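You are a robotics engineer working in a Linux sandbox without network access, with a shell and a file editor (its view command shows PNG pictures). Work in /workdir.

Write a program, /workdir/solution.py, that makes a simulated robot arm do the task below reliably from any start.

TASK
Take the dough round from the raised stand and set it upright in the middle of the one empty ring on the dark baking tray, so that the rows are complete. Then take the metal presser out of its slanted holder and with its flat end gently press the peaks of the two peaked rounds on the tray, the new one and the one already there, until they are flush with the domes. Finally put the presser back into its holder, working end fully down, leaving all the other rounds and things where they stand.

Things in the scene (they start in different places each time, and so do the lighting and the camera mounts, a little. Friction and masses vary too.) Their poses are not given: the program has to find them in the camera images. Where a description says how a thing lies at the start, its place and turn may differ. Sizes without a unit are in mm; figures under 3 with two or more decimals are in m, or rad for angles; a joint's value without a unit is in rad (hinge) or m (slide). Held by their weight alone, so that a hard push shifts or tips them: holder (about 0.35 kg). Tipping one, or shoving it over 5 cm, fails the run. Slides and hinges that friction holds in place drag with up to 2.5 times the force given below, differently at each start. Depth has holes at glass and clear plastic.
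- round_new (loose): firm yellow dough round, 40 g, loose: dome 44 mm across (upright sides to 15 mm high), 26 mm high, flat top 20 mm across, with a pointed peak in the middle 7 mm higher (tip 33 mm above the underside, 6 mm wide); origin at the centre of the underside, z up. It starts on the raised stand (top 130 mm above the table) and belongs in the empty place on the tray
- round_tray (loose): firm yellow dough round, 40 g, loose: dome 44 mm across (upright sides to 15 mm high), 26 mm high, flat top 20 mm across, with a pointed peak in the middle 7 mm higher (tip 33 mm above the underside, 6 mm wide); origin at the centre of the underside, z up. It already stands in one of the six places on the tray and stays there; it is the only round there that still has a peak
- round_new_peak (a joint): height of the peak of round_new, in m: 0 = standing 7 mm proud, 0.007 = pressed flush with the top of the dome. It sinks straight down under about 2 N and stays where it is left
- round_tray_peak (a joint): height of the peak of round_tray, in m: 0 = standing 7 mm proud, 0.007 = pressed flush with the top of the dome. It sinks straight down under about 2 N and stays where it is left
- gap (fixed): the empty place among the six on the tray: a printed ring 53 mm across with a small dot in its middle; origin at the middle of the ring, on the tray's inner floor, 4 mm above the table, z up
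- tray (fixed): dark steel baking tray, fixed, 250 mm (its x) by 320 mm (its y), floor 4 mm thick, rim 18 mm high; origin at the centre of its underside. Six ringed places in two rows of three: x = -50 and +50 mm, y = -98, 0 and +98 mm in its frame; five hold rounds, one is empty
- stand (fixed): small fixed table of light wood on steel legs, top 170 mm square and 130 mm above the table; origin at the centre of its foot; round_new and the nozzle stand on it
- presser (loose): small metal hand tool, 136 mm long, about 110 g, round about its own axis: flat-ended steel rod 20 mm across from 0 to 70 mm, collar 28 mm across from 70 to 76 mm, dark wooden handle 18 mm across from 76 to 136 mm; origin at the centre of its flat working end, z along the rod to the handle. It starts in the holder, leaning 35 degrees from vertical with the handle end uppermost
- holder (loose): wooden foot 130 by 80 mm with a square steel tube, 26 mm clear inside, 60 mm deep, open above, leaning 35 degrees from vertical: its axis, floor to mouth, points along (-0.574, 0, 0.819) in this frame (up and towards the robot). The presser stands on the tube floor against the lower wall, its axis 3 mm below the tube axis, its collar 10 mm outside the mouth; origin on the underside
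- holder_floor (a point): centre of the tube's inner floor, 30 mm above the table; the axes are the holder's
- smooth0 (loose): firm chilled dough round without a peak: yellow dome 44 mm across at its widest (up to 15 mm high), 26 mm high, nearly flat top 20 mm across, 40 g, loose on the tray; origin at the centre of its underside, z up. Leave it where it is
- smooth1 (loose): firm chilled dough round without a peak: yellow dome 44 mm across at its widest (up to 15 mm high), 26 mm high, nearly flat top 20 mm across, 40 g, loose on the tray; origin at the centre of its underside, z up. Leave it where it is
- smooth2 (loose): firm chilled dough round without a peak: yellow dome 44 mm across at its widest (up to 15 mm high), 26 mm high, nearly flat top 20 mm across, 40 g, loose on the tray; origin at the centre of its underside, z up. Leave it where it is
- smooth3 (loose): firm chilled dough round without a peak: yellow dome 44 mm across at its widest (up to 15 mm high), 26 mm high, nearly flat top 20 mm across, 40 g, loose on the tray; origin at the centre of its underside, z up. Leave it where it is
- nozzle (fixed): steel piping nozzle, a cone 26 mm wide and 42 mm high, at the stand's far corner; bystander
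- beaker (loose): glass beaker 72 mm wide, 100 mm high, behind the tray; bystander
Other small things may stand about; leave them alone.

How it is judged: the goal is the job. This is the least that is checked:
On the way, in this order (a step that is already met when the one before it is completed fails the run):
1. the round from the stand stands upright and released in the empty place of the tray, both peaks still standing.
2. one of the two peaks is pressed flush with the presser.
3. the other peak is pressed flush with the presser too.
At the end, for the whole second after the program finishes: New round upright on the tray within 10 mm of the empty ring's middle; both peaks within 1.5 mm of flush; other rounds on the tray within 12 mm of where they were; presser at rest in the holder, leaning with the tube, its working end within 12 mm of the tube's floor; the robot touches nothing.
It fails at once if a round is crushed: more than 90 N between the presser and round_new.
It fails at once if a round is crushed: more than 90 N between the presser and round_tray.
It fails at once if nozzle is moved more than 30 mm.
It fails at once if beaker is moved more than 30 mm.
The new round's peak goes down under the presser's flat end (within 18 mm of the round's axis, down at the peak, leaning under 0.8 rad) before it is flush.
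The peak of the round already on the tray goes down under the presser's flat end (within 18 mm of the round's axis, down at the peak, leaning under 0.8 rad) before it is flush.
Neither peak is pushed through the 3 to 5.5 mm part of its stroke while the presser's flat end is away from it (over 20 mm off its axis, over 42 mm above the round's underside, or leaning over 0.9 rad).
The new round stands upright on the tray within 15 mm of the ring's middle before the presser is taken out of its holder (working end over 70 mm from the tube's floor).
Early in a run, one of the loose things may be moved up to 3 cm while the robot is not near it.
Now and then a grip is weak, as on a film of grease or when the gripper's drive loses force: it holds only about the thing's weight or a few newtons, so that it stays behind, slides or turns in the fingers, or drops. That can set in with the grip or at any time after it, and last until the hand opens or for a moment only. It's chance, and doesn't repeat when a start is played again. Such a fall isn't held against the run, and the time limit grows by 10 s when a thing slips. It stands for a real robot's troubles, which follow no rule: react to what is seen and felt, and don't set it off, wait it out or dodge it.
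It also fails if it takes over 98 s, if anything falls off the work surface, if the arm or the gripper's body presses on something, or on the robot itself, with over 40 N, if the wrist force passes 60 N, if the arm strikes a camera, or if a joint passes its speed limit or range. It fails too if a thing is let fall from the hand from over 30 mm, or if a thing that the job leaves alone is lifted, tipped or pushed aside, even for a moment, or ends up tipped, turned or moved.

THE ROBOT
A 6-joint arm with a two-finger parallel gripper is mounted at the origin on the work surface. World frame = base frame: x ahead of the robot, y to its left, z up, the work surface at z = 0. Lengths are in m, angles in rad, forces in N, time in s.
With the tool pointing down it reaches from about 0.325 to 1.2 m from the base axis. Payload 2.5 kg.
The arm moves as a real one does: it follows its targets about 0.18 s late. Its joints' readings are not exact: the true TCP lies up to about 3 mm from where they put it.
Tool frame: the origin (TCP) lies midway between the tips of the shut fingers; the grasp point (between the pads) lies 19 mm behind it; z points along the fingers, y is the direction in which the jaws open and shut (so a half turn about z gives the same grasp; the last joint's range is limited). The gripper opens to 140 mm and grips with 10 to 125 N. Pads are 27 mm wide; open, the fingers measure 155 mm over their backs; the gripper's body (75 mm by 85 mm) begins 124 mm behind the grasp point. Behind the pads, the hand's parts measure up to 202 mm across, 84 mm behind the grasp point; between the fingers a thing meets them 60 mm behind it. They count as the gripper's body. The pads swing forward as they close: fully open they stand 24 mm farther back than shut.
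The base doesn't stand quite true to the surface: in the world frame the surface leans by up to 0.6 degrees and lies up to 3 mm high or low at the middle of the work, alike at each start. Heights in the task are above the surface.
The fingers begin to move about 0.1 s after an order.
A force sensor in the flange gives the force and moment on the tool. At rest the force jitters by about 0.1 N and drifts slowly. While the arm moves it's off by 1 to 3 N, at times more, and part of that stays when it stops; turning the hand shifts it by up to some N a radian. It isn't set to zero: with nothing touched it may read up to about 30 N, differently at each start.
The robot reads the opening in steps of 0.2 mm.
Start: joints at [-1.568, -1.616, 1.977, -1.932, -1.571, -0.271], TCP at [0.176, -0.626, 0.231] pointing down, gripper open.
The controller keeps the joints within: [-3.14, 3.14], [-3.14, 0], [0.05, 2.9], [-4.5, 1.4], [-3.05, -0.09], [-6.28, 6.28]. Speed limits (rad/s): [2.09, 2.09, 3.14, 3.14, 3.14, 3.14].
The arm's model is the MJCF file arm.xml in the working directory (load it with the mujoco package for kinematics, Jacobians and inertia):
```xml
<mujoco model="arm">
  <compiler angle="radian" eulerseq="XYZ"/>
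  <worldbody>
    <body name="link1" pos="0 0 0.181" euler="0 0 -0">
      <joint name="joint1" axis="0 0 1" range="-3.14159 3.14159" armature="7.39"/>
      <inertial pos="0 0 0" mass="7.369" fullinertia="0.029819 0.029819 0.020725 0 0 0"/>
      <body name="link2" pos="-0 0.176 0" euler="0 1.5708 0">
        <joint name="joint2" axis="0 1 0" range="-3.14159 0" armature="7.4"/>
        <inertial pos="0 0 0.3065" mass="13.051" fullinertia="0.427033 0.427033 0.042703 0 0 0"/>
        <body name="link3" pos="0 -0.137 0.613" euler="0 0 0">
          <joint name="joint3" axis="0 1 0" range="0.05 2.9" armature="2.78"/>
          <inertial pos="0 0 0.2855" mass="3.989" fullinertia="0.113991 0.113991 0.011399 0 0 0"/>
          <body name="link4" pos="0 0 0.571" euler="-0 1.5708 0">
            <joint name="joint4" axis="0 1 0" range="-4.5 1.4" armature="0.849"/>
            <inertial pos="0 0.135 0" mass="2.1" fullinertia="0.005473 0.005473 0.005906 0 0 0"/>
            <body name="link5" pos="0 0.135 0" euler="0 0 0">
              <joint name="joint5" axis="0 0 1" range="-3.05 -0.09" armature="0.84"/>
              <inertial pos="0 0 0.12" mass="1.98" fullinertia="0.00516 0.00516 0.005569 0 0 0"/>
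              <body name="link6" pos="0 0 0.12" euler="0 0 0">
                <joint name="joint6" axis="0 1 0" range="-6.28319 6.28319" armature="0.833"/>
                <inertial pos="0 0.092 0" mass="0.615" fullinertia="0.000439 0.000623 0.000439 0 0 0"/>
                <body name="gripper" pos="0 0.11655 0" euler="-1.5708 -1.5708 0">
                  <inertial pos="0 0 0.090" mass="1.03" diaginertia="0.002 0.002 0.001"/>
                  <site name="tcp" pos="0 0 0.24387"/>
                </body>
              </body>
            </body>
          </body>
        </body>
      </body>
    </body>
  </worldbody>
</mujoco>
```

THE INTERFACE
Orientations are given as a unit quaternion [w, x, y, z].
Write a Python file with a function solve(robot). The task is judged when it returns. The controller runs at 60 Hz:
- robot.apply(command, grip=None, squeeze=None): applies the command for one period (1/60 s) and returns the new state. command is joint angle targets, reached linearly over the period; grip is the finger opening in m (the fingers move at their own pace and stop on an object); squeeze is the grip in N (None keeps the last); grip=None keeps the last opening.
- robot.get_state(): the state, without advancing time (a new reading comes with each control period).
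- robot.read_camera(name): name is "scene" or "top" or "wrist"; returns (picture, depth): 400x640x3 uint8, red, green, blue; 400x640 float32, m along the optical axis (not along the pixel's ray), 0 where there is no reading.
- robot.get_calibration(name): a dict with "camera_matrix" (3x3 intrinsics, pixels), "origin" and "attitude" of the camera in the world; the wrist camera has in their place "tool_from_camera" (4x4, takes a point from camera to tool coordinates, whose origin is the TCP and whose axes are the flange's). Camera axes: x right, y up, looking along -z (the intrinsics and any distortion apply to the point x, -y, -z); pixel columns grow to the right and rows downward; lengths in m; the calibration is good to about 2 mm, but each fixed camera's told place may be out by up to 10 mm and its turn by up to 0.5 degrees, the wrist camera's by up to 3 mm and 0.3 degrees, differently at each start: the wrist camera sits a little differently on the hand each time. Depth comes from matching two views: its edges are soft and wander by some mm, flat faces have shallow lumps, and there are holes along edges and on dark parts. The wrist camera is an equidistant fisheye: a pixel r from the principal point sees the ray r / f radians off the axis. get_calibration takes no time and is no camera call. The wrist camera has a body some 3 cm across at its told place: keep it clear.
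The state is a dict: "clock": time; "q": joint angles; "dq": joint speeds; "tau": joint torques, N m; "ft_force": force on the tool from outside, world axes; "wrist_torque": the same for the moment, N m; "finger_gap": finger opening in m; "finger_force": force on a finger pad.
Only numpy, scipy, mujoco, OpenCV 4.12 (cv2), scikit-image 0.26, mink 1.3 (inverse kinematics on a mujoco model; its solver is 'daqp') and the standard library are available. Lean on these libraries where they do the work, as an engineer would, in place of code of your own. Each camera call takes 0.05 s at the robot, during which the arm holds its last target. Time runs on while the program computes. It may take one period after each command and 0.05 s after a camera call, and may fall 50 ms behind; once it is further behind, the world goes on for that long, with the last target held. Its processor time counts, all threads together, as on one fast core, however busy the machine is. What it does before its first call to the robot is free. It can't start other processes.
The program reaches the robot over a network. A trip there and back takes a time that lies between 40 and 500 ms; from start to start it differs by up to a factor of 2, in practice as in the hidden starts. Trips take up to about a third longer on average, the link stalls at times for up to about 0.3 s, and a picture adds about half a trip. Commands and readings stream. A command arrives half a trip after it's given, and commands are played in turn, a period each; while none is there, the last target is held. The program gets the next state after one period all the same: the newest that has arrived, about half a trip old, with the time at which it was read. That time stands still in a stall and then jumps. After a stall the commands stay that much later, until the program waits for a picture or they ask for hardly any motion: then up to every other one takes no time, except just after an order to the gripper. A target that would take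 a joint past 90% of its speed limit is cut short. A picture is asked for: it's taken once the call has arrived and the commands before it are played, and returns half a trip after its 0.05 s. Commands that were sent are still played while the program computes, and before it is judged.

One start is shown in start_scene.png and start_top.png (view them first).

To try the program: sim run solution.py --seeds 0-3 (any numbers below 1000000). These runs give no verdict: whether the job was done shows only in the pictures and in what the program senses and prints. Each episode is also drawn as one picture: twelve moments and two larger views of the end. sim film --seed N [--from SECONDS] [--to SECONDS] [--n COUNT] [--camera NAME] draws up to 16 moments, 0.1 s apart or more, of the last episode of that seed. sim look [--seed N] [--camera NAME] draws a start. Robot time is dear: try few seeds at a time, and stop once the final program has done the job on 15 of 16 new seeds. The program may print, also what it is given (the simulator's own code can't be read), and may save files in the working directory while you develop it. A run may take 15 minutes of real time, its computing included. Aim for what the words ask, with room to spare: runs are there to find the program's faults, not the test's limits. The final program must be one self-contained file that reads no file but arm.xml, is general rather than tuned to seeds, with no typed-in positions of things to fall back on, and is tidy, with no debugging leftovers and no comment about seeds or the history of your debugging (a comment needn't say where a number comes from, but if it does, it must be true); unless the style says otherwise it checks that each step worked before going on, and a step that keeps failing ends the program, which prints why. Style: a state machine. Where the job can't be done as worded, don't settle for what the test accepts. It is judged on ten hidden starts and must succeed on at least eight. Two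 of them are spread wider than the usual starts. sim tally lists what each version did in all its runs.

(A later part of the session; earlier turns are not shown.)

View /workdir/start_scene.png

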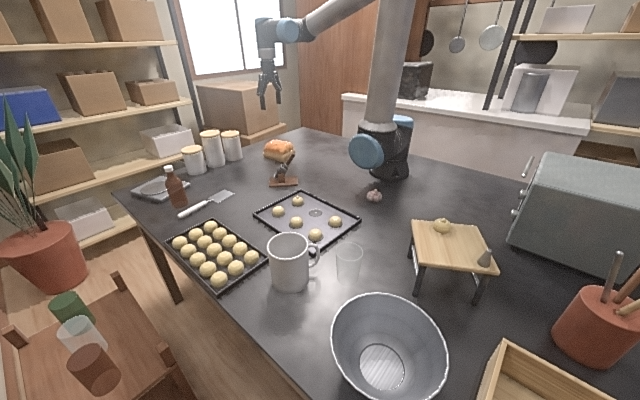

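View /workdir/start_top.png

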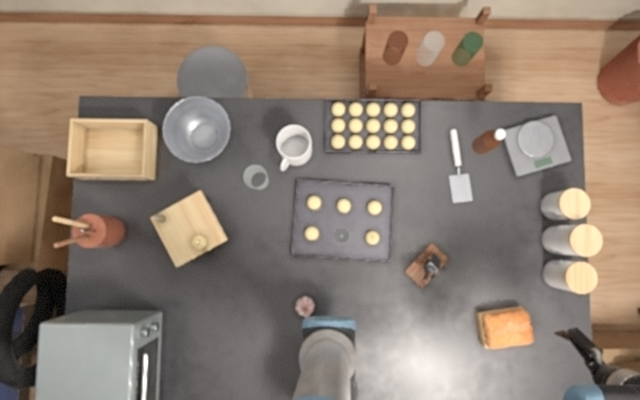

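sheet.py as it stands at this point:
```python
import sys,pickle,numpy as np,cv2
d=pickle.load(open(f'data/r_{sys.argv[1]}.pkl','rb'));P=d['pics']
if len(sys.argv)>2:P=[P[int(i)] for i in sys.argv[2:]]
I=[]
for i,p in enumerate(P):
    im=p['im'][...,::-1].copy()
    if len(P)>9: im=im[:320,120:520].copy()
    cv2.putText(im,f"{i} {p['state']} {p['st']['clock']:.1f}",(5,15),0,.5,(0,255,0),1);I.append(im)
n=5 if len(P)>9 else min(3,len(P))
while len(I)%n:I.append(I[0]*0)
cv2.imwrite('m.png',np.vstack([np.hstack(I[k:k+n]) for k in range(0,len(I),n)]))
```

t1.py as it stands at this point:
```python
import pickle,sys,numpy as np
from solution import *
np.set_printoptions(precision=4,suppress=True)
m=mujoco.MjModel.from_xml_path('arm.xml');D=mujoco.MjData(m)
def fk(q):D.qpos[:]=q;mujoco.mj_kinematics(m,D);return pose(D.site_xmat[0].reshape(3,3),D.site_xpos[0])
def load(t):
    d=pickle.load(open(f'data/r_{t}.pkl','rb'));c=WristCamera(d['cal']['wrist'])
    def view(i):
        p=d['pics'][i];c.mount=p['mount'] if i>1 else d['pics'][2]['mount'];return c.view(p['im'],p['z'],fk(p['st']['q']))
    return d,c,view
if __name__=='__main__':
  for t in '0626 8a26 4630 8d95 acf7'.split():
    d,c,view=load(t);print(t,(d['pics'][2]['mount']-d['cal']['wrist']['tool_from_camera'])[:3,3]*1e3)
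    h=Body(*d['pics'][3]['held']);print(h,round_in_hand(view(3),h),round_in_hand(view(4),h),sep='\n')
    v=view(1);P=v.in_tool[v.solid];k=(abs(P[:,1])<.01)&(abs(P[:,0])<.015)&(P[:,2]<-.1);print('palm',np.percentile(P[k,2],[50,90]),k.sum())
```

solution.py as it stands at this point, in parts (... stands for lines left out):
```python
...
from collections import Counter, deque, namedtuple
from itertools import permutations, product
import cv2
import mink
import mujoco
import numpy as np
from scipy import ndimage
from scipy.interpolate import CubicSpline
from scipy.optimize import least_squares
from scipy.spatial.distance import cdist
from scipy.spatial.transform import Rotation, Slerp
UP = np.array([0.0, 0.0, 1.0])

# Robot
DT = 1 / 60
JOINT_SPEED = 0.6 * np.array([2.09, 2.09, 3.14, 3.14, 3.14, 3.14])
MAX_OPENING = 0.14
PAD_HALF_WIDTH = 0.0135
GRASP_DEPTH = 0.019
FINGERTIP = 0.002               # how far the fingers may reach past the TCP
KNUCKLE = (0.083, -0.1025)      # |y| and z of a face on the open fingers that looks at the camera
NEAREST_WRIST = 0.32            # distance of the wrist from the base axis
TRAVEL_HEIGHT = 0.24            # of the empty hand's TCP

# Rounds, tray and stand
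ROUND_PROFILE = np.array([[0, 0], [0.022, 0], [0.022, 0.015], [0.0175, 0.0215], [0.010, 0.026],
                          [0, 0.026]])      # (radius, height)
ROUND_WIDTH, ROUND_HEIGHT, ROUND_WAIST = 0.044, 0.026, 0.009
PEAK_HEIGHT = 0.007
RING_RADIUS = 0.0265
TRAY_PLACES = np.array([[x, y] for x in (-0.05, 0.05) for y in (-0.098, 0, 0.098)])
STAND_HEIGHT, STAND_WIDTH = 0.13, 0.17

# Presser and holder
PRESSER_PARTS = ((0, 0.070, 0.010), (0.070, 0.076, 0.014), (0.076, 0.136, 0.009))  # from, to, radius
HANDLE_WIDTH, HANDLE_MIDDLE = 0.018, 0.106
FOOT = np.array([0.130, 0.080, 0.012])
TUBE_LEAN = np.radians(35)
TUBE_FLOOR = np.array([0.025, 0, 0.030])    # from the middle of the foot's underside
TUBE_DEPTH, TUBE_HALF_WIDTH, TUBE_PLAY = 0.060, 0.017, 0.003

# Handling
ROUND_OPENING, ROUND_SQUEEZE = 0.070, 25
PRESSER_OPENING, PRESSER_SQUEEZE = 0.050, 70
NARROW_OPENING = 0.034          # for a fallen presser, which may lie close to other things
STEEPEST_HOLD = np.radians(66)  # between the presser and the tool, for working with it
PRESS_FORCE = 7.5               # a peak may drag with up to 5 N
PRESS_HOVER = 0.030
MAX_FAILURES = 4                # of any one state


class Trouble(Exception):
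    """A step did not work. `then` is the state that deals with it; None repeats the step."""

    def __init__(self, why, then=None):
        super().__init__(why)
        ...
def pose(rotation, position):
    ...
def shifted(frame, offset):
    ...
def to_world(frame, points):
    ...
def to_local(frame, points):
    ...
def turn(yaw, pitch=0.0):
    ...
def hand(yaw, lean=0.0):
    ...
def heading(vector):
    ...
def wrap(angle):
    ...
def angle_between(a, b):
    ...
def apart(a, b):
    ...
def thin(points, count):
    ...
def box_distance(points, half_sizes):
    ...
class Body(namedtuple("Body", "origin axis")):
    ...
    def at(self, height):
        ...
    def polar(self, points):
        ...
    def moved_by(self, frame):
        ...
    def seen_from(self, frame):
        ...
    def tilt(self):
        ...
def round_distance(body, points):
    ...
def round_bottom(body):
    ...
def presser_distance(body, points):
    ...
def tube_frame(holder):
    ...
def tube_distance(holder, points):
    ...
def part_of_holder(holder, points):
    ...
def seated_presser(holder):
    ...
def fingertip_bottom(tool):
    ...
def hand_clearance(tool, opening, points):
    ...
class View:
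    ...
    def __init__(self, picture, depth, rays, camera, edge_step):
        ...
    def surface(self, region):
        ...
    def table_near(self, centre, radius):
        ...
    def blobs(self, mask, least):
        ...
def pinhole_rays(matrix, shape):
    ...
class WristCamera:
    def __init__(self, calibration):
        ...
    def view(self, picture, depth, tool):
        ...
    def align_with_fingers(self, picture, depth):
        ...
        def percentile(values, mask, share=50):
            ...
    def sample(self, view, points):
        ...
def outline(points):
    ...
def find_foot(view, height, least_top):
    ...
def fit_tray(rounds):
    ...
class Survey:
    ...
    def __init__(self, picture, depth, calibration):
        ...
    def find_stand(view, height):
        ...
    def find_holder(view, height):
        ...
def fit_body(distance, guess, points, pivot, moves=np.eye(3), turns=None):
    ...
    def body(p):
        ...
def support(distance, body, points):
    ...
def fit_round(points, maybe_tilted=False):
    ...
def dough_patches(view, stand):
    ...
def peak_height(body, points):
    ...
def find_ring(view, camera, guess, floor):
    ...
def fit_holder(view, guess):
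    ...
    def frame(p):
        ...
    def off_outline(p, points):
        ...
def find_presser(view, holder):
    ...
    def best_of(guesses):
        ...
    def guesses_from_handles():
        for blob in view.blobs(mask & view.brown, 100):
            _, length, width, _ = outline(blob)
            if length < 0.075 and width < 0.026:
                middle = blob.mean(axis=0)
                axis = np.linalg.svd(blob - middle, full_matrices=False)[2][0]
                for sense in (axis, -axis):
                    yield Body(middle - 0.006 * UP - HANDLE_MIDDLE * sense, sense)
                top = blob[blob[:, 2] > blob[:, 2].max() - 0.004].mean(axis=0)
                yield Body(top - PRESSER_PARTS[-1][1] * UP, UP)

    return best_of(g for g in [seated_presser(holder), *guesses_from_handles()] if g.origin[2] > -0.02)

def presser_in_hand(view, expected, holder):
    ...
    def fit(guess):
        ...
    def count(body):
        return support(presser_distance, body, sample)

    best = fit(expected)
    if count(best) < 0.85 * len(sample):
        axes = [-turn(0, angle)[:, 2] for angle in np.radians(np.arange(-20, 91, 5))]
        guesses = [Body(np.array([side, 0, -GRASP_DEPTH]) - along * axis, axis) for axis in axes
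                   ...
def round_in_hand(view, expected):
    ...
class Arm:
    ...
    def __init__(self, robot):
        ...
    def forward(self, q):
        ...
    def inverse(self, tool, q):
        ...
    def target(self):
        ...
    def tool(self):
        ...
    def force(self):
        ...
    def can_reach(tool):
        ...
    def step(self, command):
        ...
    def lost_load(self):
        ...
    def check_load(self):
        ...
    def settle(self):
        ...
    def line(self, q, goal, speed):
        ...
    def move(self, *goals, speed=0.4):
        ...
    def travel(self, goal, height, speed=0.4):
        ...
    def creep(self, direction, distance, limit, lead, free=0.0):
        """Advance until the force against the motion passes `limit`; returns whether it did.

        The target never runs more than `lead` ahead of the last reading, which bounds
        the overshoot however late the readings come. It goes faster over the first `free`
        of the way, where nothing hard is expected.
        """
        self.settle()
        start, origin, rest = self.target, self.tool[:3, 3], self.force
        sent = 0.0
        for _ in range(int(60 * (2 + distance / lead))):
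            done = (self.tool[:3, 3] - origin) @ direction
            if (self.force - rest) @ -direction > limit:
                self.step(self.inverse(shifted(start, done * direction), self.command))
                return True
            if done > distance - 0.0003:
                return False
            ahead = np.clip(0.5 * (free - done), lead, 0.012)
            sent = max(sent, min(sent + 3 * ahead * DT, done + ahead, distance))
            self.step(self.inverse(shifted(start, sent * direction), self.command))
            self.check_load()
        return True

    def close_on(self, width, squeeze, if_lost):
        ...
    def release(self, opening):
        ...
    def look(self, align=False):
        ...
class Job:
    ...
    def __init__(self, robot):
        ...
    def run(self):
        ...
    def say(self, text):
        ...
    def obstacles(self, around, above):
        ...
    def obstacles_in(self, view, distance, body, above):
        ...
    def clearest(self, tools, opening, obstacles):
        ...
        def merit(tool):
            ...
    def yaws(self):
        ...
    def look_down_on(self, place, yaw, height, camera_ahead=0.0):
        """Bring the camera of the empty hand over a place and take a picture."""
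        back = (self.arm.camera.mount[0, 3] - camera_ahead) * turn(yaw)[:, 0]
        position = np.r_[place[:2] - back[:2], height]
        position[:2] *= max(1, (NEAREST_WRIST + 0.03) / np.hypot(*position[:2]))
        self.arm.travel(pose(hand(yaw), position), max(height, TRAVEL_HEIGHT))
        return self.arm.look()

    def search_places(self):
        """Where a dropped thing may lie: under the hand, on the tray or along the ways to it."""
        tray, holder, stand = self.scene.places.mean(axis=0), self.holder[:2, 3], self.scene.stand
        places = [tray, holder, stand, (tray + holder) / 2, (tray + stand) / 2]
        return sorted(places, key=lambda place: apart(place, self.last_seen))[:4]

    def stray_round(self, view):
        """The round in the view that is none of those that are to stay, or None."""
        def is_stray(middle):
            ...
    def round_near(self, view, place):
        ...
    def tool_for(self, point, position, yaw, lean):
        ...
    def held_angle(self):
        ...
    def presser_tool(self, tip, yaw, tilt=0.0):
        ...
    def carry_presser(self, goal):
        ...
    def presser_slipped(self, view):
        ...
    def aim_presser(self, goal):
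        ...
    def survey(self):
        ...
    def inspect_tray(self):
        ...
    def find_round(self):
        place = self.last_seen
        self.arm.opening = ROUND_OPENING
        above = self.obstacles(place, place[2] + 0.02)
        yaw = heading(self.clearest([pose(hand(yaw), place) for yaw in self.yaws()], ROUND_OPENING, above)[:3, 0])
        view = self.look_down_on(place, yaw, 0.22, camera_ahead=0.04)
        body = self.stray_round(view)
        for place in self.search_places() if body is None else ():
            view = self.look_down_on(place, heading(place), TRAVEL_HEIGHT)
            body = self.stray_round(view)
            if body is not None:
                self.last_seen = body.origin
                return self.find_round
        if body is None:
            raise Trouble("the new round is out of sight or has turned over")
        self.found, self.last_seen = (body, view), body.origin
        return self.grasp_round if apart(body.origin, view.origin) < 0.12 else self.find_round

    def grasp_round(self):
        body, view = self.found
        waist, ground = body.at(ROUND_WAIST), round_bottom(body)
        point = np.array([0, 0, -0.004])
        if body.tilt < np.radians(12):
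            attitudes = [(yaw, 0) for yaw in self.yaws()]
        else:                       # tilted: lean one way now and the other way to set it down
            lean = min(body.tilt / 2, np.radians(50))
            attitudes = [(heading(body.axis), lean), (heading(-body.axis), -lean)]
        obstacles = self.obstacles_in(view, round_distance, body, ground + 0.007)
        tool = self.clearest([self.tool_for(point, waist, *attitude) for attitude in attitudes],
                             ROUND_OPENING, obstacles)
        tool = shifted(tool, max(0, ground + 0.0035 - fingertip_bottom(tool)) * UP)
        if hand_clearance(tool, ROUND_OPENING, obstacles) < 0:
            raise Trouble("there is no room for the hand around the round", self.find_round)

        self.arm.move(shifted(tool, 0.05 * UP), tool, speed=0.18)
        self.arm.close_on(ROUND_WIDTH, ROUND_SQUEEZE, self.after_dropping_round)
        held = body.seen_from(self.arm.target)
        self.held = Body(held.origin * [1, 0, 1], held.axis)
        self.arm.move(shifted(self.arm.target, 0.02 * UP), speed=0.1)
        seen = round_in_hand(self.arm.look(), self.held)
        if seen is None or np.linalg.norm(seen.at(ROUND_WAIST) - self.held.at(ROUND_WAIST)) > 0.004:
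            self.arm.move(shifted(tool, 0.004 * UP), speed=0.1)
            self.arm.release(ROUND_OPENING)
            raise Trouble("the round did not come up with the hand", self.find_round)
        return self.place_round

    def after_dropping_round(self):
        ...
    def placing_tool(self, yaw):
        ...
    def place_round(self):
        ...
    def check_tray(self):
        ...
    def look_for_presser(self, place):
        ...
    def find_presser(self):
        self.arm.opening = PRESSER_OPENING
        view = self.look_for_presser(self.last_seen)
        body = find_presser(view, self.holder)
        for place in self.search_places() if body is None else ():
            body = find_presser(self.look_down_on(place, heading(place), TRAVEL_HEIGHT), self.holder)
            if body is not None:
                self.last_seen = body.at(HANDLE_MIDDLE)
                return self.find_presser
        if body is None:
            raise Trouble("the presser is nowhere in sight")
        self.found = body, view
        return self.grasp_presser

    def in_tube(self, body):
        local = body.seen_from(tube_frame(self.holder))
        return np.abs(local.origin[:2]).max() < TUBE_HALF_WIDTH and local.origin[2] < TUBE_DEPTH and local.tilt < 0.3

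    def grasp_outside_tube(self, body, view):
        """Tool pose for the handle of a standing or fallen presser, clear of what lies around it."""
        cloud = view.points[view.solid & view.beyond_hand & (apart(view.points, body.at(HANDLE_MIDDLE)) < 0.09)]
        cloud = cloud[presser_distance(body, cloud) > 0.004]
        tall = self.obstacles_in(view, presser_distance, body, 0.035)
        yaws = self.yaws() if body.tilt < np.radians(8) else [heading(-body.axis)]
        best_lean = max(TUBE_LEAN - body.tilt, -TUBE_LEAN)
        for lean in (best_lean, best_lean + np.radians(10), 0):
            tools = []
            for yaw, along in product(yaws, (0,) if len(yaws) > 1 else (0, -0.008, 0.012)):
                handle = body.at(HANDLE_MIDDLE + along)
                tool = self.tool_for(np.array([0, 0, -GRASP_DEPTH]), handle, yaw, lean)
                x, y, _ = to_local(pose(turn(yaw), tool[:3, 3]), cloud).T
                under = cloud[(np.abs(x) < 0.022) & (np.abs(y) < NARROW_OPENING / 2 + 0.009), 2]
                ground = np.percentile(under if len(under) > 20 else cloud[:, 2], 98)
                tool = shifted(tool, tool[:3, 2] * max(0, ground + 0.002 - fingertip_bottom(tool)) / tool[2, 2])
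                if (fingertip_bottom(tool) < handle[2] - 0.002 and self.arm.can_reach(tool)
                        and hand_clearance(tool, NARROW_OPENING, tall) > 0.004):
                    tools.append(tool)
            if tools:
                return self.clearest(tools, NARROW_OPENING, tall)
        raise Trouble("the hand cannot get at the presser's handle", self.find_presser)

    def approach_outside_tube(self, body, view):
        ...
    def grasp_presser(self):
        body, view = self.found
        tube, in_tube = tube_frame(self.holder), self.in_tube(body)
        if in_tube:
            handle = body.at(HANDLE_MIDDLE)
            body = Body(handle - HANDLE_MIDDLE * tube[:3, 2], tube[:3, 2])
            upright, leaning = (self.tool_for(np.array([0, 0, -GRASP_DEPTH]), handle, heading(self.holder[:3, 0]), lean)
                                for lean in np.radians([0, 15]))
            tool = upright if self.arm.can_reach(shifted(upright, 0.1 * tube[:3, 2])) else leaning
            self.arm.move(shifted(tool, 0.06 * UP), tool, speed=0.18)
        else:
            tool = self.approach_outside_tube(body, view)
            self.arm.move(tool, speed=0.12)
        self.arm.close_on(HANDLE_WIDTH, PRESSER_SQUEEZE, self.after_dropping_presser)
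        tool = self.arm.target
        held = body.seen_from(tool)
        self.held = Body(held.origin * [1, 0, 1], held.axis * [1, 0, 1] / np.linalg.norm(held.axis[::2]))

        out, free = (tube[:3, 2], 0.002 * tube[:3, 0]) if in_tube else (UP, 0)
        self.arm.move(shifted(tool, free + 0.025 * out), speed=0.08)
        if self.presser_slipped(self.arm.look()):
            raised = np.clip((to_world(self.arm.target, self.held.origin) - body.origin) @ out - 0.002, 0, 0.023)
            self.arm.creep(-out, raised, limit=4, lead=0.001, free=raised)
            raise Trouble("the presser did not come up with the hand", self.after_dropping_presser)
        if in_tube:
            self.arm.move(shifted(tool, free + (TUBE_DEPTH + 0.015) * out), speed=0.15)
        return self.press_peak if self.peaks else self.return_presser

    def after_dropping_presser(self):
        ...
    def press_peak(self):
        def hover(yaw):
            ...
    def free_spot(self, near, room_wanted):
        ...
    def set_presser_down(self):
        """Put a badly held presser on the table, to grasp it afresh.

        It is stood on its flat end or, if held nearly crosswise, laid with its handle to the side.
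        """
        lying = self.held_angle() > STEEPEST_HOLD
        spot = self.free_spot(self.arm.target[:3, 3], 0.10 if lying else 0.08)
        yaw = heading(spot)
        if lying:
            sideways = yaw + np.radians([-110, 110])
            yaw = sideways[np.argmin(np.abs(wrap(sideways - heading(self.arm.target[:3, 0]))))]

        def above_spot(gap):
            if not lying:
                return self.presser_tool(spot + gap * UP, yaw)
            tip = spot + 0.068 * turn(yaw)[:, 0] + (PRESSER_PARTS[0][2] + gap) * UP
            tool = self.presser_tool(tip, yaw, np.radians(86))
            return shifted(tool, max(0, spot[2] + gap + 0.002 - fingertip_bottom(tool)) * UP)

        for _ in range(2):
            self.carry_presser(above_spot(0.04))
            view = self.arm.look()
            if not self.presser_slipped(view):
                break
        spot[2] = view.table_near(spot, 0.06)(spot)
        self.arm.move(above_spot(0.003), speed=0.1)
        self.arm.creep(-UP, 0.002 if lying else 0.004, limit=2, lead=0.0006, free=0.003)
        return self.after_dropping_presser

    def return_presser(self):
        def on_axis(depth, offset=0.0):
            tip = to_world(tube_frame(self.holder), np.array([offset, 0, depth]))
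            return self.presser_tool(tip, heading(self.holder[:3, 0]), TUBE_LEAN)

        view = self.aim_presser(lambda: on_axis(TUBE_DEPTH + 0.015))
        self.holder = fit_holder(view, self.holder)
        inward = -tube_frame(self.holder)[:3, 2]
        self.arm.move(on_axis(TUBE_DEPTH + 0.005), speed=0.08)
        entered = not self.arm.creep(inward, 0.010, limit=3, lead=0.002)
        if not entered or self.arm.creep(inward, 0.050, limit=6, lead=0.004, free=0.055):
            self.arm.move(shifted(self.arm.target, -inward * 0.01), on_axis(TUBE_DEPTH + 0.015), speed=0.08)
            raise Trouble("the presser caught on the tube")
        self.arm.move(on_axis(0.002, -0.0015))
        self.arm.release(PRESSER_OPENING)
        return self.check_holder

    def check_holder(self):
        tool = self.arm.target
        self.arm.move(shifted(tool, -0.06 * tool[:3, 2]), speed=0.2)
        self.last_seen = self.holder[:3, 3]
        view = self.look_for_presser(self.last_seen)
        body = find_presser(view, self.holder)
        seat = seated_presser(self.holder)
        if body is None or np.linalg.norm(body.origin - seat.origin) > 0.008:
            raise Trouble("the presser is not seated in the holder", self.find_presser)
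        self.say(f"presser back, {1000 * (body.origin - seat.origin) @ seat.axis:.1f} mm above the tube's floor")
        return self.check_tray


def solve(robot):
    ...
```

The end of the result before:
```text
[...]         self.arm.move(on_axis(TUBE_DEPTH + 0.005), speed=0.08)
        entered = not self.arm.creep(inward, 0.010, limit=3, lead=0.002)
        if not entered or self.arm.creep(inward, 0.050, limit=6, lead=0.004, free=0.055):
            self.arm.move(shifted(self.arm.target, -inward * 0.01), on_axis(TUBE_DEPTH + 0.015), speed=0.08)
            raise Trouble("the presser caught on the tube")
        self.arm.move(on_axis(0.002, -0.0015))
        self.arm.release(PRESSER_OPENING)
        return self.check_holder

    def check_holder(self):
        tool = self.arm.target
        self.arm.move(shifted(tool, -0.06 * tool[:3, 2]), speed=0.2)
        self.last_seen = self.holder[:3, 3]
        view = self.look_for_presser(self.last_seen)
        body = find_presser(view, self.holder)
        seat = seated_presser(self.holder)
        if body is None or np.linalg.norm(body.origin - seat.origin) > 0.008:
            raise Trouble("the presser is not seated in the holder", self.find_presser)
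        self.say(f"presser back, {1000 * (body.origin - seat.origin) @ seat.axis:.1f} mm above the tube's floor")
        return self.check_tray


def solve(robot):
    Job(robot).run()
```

```bash
cd /workdir; python - <<'E'
s=open('solution.py').read()
def rep(a,b):
    global s
    assert s.count(a)==1,a
    s=s.replace(a,b)
rep('''        for place in self.search_places() if body is None else ():
            view = self.look_down_on(place, heading(place), TRAVEL_HEIGHT)
            body = self.stray_round(view)
            if body is not None:
                self.last_seen = body.origin
                return self.find_round
        if body is None:
            raise Trouble("the new round is out of sight or has turned over")
        self.found, self.last_seen = (body, view), body.origin
        return self.grasp_round if apart(body.origin, view.origin) < 0.12 else self.find_round
''','''        if body is None or apart(body.origin, view.origin) > 0.12:
            body = body or self.search(self.stray_round, "the new round is out of sight or has turned over")
            self.last_seen = body.origin
            raise Trouble("the round lies elsewhere and needs a closer look")
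        self.found, self.last_seen = (body, view), body.origin
        return self.grasp_round
''')
rep('''        for place in self.search_places() if body is None else ():
            body = find_presser(self.look_down_on(place, heading(place), TRAVEL_HEIGHT), self.holder)
            if body is not None:
                self.last_seen = body.at(HANDLE_MIDDLE)
                return self.find_presser
        if body is None:
            raise Trouble("the presser is nowhere in sight")
        self.found = body, view
        return self.grasp_presser
''','''        if body is None:
            body = self.search(lambda view: find_presser(view, self.holder), "the presser is out of sight")
            self.last_seen = body.at(HANDLE_MIDDLE)
            raise Trouble("the presser lies elsewhere and needs a closer look")
        if not self.peaks and self.is_seated(body):
            return self.check_holder
        self.found = body, view
        return self.grasp_presser

    def is_seated(self, body):
        return self.in_tube(body) and np.linalg.norm(body.origin - seated_presser(self.holder).origin) < 0.008
''')
rep('''    def search_places(self):
        """Where a dropped thing may lie: under the hand, on the tray or along the ways to it."""
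''','''    def search(self, find, complaint):
        """Look for a dropped thing on the tray and along the ways to it, nearest places first."""
''')
rep('''        return sorted(places, key=lambda place: apart(place, self.last_seen))[:4]
''','''        for place in sorted(places, key=lambda place: apart(place, self.last_seen))[:4]:
            body = find(self.look_down_on(place, heading(place), TRAVEL_HEIGHT))
            if body is not None:
                return body
        raise Trouble(complaint)
''')
rep('''        seat = seated_presser(self.holder)
        if body is None or np.linalg.norm(body.origin - seat.origin) > 0.008:
''','''        if body is None or not self.is_seated(body):
''')
rep('''        self.say(f"presser back, {1000 * (body.origin - seat.origin) @ seat.axis:.1f} mm above the tube's floor")''',
'''        height = to_local(tube_frame(self.holder), body.origin)[2]
        self.say(f"presser back, {1000 * height:.1f} mm above the tube's floor")''')
rep('''            self.arm.move(shifted(tool, 0.004 * UP), speed=0.1)
''','''            if seen is not None:
                raised = round_bottom(seen.moved_by(self.arm.target)) - ground
                self.arm.move(shifted(self.arm.target, -np.clip(raised - 0.002, 0, 0.018) * UP), speed=0.1)
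''')
rep("ROUND_SQUEEZE = 0.070, 25","ROUND_SQUEEZE = 0.070, 15")
rep("np.clip(0.5 * (free - done), lead, 0.012)","np.clip(0.5 * (free - done), lead, 3 * lead)")
rep("(2 + distance / lead)","(2 + 0.7 * distance / lead)")
rep("limit=6, lead=0.004, free=0.055)","limit=6, lead=0.0045)")
rep('''        the overshoot however late the readings come. It goes faster over the first `free`
        of the way, where nothing hard is expected.
''','''        the overshoot however late the readings come. It may lead by up to three times as
        much over the first `free` of the way, where nothing hard is expected.
''')
rep('''            self.arm.move(shifted(tool, free + (TUBE_DEPTH + 0.015) * out), speed=0.15)
''','''            self.arm.move(shifted(tool, free + TUBE_CLEAR * out), speed=0.15)
            if self.presser_slipped(self.arm.look()):
                short = TUBE_CLEAR - to_local(tube, to_world(self.arm.target, self.held.origin))[2]
                self.arm.move(shifted(self.arm.target, max(short, 0) * out), speed=0.15)
''')
s=s.replace("on_axis(TUBE_DEPTH + 0.015)","on_axis(TUBE_CLEAR)")
rep("PRESS_HOVER = 0.030\n","PRESS_HOVER = 0.030\nTUBE_CLEAR = TUBE_DEPTH + 0.015  # the working end this far from the tube's floor is well outside\n")
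rep("out, free = (","out, off_wall = (")
s=s.replace("shifted(tool, free + ","shifted(tool, off_wall + ")
open('solution.py','w').write(s)
E
sed -i 's/(18 if/(11 if/' ff.py; . mk.sh; mk G press_peak "_h['t']>32" 0.026 20
cat > hook_F.py <<'E'
_h=dict(n=0)
_pp=Job.press_peak
def _press(self):
    if _h['n']==0:
        _h['n']=1; print('INJECT stand'); return self.set_presser_down
    return _pp(self)
Job.press_peak=_press
E
cat solution.py devtail.py hook_F.py > dev_F.py; sim run dev_F.py --seeds 123; sim run dev_G.py --seeds 113
```

```text
seed 123: ran (71.95 s, 1.45 s of it while the program computed)
  peaks (forces smoothed over 0.04 s; joint_speed as a share of its limit): {'wrist_N': 8.66, 'joint_speed': 0.57}
  printed:
    tag 6c59
     19.7 s  the round stands 2.2 mm from the ring's middle
    INJECT stand
     43.2 s  find_presser: the presser is out of sight
     52.3 s  find_presser: the presser is out of sight
     61.4 s  find_presser: the presser is out of sight
     70.3 s  find_presser: the presser is out of sight
     70.3 s  giving up: find_presser failed 4 times
    survey@0.0 inspect_tray@0.0 find_round@4.2 grasp_round@6.8 place_round@11.0 check_tray@16.6 find_presser@19.7 grasp_presser@22.2 press_peak@27.5 set_presser_down@27.5 after_dropping_presser@33.2 find_presser@34.1 find_presser@43.2 find_presser@52.3 find_presser@61.4
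    held 34.8/60.3,68.0 34.7/60.3,68.1 30.6/53.6,75.2 30.5/53.4,75.3
    creep place_r:-1.3mm,-0.1N set_pre:HIT2.6mm,3.0N
seed 123 drawn, picture: /workdir/pics/film_67_123.png
1 run
seed 113: ran (86.08 s, 1.32 s of it while the program computed)
  peaks (forces smoothed over 0.04 s; joint_speed as a share of its limit): {'wrist_N': 15.16, 'joint_speed': 0.59}
  printed:
    tag 4346
     16.7 s  the round stands 0.9 mm from the ring's middle
    INJECT 24.6833 [ 0.4991 -0.3279  0.2206]
     25.7 s  press_peak: the thing slipped out of the fingers
     34.8 s  press_peak: the presser is not held well
     62.1 s  peak pressed from 6.4 to 0.0 mm
     69.1 s  peak pressed from 5.7 to 0.5 mm
     82.3 s  presser back, -0.8 mm above the tube's floor
     84.4 s  the round stands 0.8 mm from the ring's middle
     84.4 s  the other rounds are within 0.6 mm of where they stood
     84.4 s  done
    survey@0.0 inspect_tray@0.0 find_round@4.2 grasp_round@6.5 place_round@9.8 check_tray@15.2 find_presser@16.7 grasp_presser@19.3 press_peak@24.1 after_dropping_presser@25.7 find_presser@26.7 grasp_presser@28.9 press_peak@34.8 set_presser_down@34.8 after_dropping_presser@40.4 find_presser@41.3 grasp_presser@44.9 press_peak@52.4 press_peak@62.1 return_presser@69.1 check_holder@79.9 check_tray@82.3
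    held 34.6/60.0,68.6 34.6/60.1,68.6 86.0/98.2,-0.7 86.0/98.3,-0.7 52.1/78.5,58.7 52.0/78.8,58.8 52.0/79.0,58.9 52.0/78.9,58.9 52.0/78.9,58.8 52.1/78.9,58.8
    creep place_r:-1.2mm,0.2N set_pre:-1.7mm,0.0N press_p:HIT10.8mm,8.1N press_p:HIT11.1mm,8.4N return_:-9.8mm,0.1N return_:-49.8mm,0.1N
seed 113 drawn, picture: /workdir/pics/film_68_113.png
1 run
```

```bash
cd /workdir; python sheet.py 6c59 4 9 10 11 12 13
```

View /workdir/m.png

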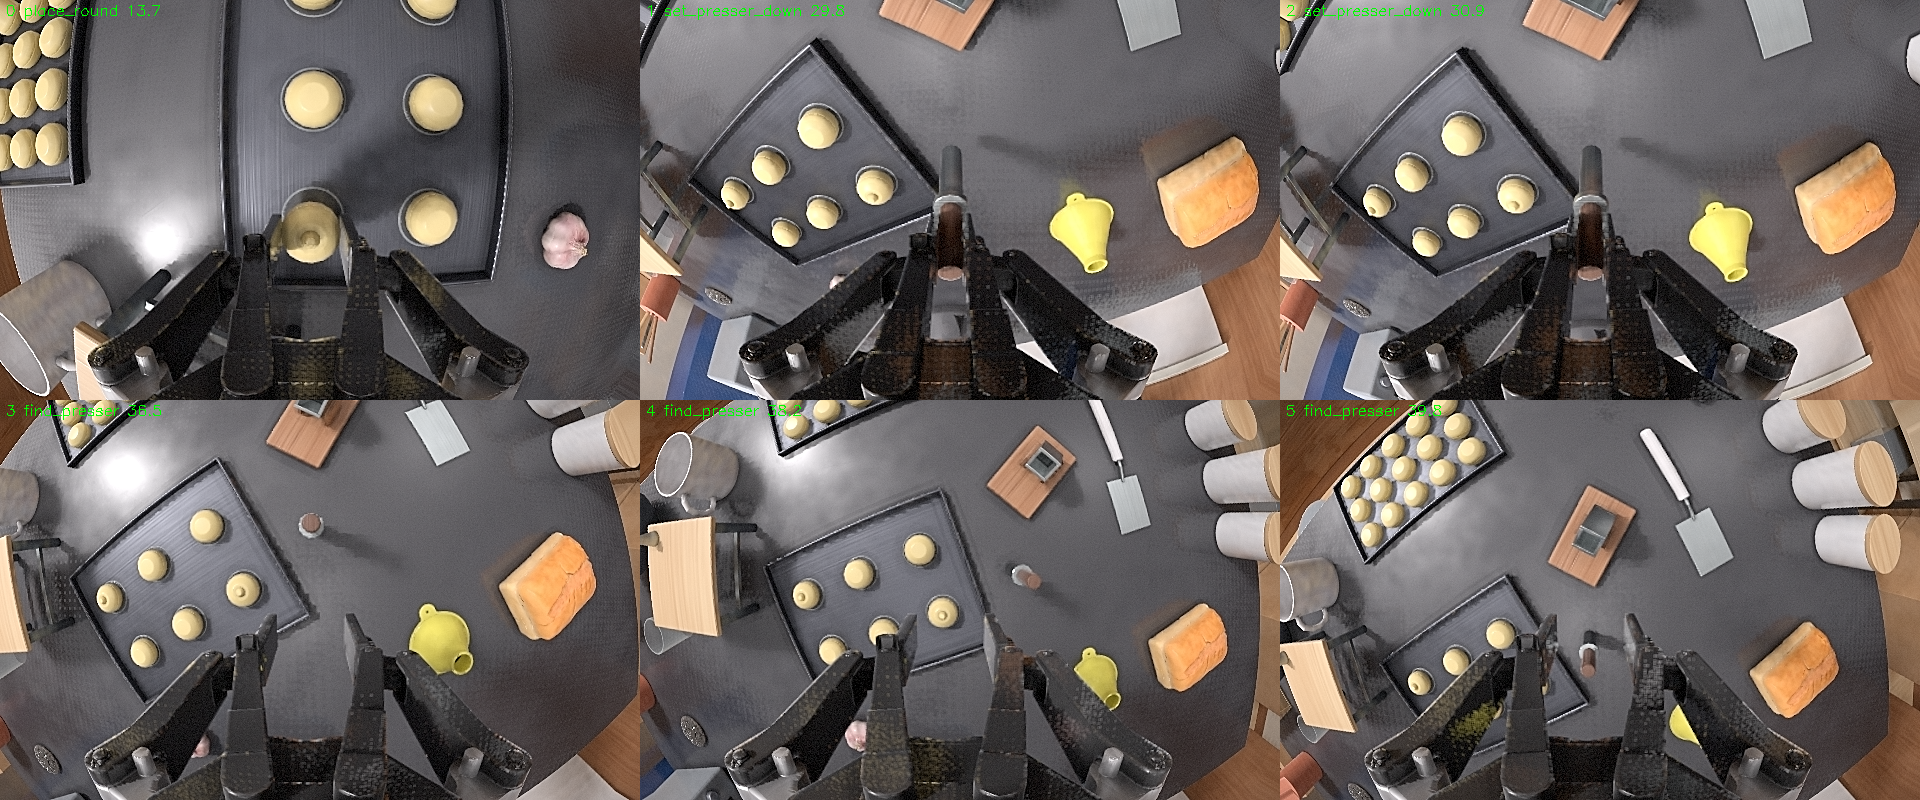

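```bash
cd /workdir; python - <<'E'
s=open('solution.py').read()
def rep(a,b):
    global s
    assert s.count(a)==1,a
    s=s.replace(a,b)
rep('''                top = blob[blob[:, 2] > blob[:, 2].max() - 0.004].mean(axis=0)
                yield Body(top - PRESSER_PARTS[-1][1] * UP, UP)

    return best_of(g for g in [seated_presser(holder), *guesses_from_handles()] if g.origin[2] > -0.02)
''','''
    def standing():
        """From above, a standing presser shows little more than the end of its handle."""
        for blob in view.blobs(mask & (height > PRESSER_LENGTH - 0.006), 80):
            centre, length, _, _ = outline(blob)
            if length < HANDLE_WIDTH + 0.005 and apart(centre, view.origin) < 0.25:
                return Body(np.r_[centre, np.percentile(blob[:, 2], 70) - PRESSER_LENGTH], UP)
        return None

    return best_of(g for g in [seated_presser(holder), *guesses_from_handles()] if g.origin[2] > -0.02) or standing()
''')
rep("HANDLE_WIDTH, HANDLE_MIDDLE = 0.018, 0.106","PRESSER_LENGTH, HANDLE_WIDTH, HANDLE_MIDDLE = 0.136, 0.018, 0.106")
rep("GRASP_DEPTH = 0.019\n","GRASP_POINT = np.array([0, 0, -0.019])\n")
s=s.replace("np.array([0, 0, -GRASP_DEPTH])","GRASP_POINT")
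rep("np.array([side, 0, -GRASP_DEPTH]) - along","GRASP_POINT + [side, 0, 0] - along")
rep('''        tube, in_tube = tube_frame(self.holder), self.in_tube(body)
        if in_tube:
            handle = body.at(HANDLE_MIDDLE)''','''        if self.in_tube(body):
            tube, handle = tube_frame(self.holder), body.at(HANDLE_MIDDLE)''')
rep('''            tool = self.approach_outside_tube(body, view)
            self.arm.move(tool, speed=0.12)
''','''            self.arm.move(self.approach_outside_tube(body, view), speed=0.12)
        return self.take_presser(body)

    def take_presser(self, body):
        """Close on the handle and lift the presser free; returns the next state."""
        tube, in_tube = tube_frame(self.holder), self.in_tube(body)
''')
rep('''lead=0.0006, free=0.003)
        return self.after_dropping_presser
''','''lead=0.0006, free=0.003)
        if lying:
            return self.after_dropping_presser
        body = Body(to_world(self.arm.target, self.held.origin), UP)
        self.arm.release(NARROW_OPENING)
        self.arm.move(self.tool_for(GRASP_POINT, body.at(HANDLE_MIDDLE), yaw, TUBE_LEAN), speed=0.1)
        return self.take_presser(body)
''')
open('solution.py','w').write(s)
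E
python - <<'E'
import os;os.chdir('/workdir')
import sys;sys.path.insert(0,'.')
from t1 import *
d,c,view=load('6c59')
for i in range(11,16):print(find_presser(view(i),d['pics'][i]['holder']))
E
cat solution.py devtail.py hook_F.py > dev_F.py; sim run dev_F.py --seeds 123
```

```text
Body(origin=array([ 0.4584, -0.2646, -0.0046]), axis=array([0., 0., 1.]))
Body(origin=array([ 0.4594, -0.2639, -0.0049]), axis=array([0., 0., 1.]))
Body(origin=array([ 0.4607, -0.2654, -0.0046]), axis=array([0., 0., 1.]))
None
None
seed 123: ran (66.54 s, 0.8 s of it while the program computed)
  peaks (forces smoothed over 0.04 s; joint_speed as a share of its limit): {'wrist_N': 16.74, 'joint_speed': 0.56}
  printed:
    tag 4a58
     19.2 s  the round stands 2.2 mm from the ring's middle
    INJECT stand
     42.2 s  peak pressed from 6.3 to 0.4 mm
     49.2 s  peak pressed from 6.9 to 0.7 mm
     62.6 s  presser back, 0.6 mm above the tube's floor
     65.0 s  the round stands 2.6 mm from the ring's middle
     65.0 s  the other rounds are within 0.4 mm of where they stood
     65.0 s  done
    survey@0.0 inspect_tray@0.0 find_round@4.2 grasp_round@6.7 place_round@10.9 check_tray@16.6 find_presser@19.2 grasp_presser@21.7 press_peak@26.9 set_presser_down@26.9 press_peak@34.5 press_peak@42.2 return_presser@49.2 check_holder@60.1 check_tray@62.6
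    held 34.7/60.4,68.3 34.7/60.2,68.1 34.7/60.3,68.2 34.4/60.9,67.4 34.3/61.0,67.5 34.3/60.9,67.6 34.3/60.8,67.7 34.2/60.7,67.8 34.3/60.7,67.4
    creep place_r:-1.2mm,-0.1N set_pre:HIT2.7mm,3.2N press_p:HIT9.9mm,8.6N press_p:HIT9.9mm,9.2N return_:-9.7mm,0.2N return_:-49.7mm,-0.0N
seed 123 drawn, picture: /workdir/pics/film_69_123.png
1 run
```

```bash
cd /workdir; python - <<'E'
import re,ast
s=open('solution.py').read()
for n in set(re.findall(r'\b[A-Z][A-Z_]{2,}\b',s))|set(re.findall(r'def (\w+)',s)):
    if len(re.findall(r'\b'+n+r'\b',s))<2:print('once',n)
E
awk 'length>120' solution.py; sim run solution.py --seeds 200-207
```

```text
once TM_CCORR
once solve
seed 200: ran (59.42 s, 0.84 s of it while the program computed)
  peaks (forces smoothed over 0.04 s; joint_speed as a share of its limit): {'wrist_N': 13.13, 'joint_speed': 0.54}
  printed:
     18.4 s  the round stands 0.6 mm from the ring's middle
     34.9 s  peak pressed from 6.3 to -0.1 mm
     42.1 s  peak pressed from 6.0 to 0.5 mm
     55.5 s  presser back, -0.3 mm above the tube's floor
     57.9 s  the round stands 0.6 mm from the ring's middle
     57.9 s  the other rounds are within 0.8 mm of where they stood
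     57.9 s  done
seed 201: ran (62.44 s, 0.98 s of it while the program computed)
  peaks (forces smoothed over 0.04 s; joint_speed as a share of its limit): {'wrist_N': 13.24, 'joint_speed': 0.52}
  printed:
     18.6 s  the round stands 1.1 mm from the ring's middle
     35.7 s  peak pressed from 6.2 to 0.4 mm
     43.7 s  peak pressed from 6.1 to 0.2 mm
     58.5 s  presser back, -0.8 mm above the tube's floor
     60.9 s  the round stands 0.7 mm from the ring's middle
     60.9 s  the other rounds are within 0.7 mm of where they stood
     60.9 s  done
seed 202: ran (60.03 s, 0.74 s of it while the program computed)
  peaks (forces smoothed over 0.04 s; joint_speed as a share of its limit): {'wrist_N': 15.25, 'joint_speed': 0.56}
  printed:
     17.9 s  the round stands 0.4 mm from the ring's middle
     34.4 s  peak pressed from 6.7 to 0.2 mm
     42.0 s  peak pressed from 6.3 to 0.4 mm
     56.2 s  presser back, -0.1 mm above the tube's floor
     58.5 s  the round stands 0.5 mm from the ring's middle
     58.5 s  the other rounds are within 0.5 mm of where they stood
     58.5 s  done
seed 203: ran (76.46 s, 0.96 s of it while the program computed)
  peaks (forces smoothed over 0.04 s; joint_speed as a share of its limit): {'wrist_N': 16.61, 'joint_speed': 0.53}
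  printed:
     19.4 s  the round stands 0.9 mm from the ring's middle
     29.9 s  grasp_presser: the presser did not come up with the hand
     48.4 s  peak pressed from 6.2 to 0.3 mm
     56.8 s  peak pressed from 5.9 to 0.3 mm
     72.5 s  presser back, -0.1 mm above the tube's floor
     74.9 s  the round stands 1.0 mm from the ring's middle
     74.9 s  the other rounds are within 0.5 mm of where they stood
     74.9 s  done
seed 204: ran (55.42 s, 0.81 s of it while the program computed)
  peaks (forces smoothed over 0.04 s; joint_speed as a share of its limit): {'wrist_N': 14.56, 'joint_speed': 0.48}
  printed:
     17.5 s  the round stands 0.8 mm from the ring's middle
     32.4 s  peak pressed from 6.4 to 0.7 mm
     39.1 s  peak pressed from 7.3 to 0.6 mm
     51.8 s  presser back, -0.4 mm above the tube's floor
     53.9 s  the round stands 1.0 mm from the ring's middle
     53.9 s  the other rounds are within 0.7 mm of where they stood
     53.9 s  done
seed 205: ran (57.03 s, 0.71 s of it while the program computed)
  peaks (forces smoothed over 0.04 s; joint_speed as a share of its limit): {'wrist_N': 14.31, 'joint_speed': 0.57}
  printed:
     17.8 s  the round stands 0.8 mm from the ring's middle
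     33.5 s  peak pressed from 6.2 to -0.5 mm
     40.5 s  peak pressed from 6.3 to 0.3 mm
     53.1 s  presser back, 0.0 mm above the tube's floor
     55.5 s  the round stands 0.9 mm from the ring's middle
     55.5 s  the other rounds are within 0.9 mm of where they stood
     55.5 s  done
seed 206: ran (58.58 s, 1.14 s of it while the program computed)
  peaks (forces smoothed over 0.04 s; joint_speed as a share of its limit): {'wrist_N': 13.29, 'joint_speed': 0.53}
  printed:
      6.5 s  grasp_round: there is no room for the hand around the round
     18.4 s  the round stands 0.6 mm from the ring's middle
     34.7 s  peak pressed from 6.2 to -0.1 mm
     41.4 s  peak pressed from 6.6 to 0.0 mm
     54.9 s  presser back, -0.1 mm above the tube's floor
     57.1 s  the round stands 0.6 mm from the ring's middle
     57.1 s  the other rounds are within 0.5 mm of where they stood
     57.1 s  done
seed 207: ran (57.83 s, 0.88 s of it while the program computed)
  peaks (forces smoothed over 0.04 s; joint_speed as a share of its limit): {'wrist_N': 15.02, 'joint_speed': 0.54}
  printed:
     19.1 s  the round stands 1.3 mm from the ring's middle
     34.3 s  peak pressed from 6.0 to -0.0 mm
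     41.2 s  peak pressed from 5.6 to 0.5 mm
     54.2 s  presser back, -0.3 mm above the tube's floor
     56.3 s  the round stands 1.0 mm from the ring's middle
     56.3 s  the other rounds are within 0.5 mm of where they stood
     56.3 s  done
seed 200 drawn, picture: /workdir/pics/film_77_200.png
seed 201 drawn, picture: /workdir/pics/film_77_201.png
seed 202 drawn, picture: /workdir/pics/film_77_202.png
seed 203 drawn, picture: /workdir/pics/film_77_203.png
seed 204 drawn, picture: /workdir/pics/film_77_204.png
seed 205 drawn, picture: /workdir/pics/film_77_205.png
seed 206 drawn, picture: /workdir/pics/film_77_206.png
seed 207 drawn, picture: /workdir/pics/film_77_207.png
8 run
```

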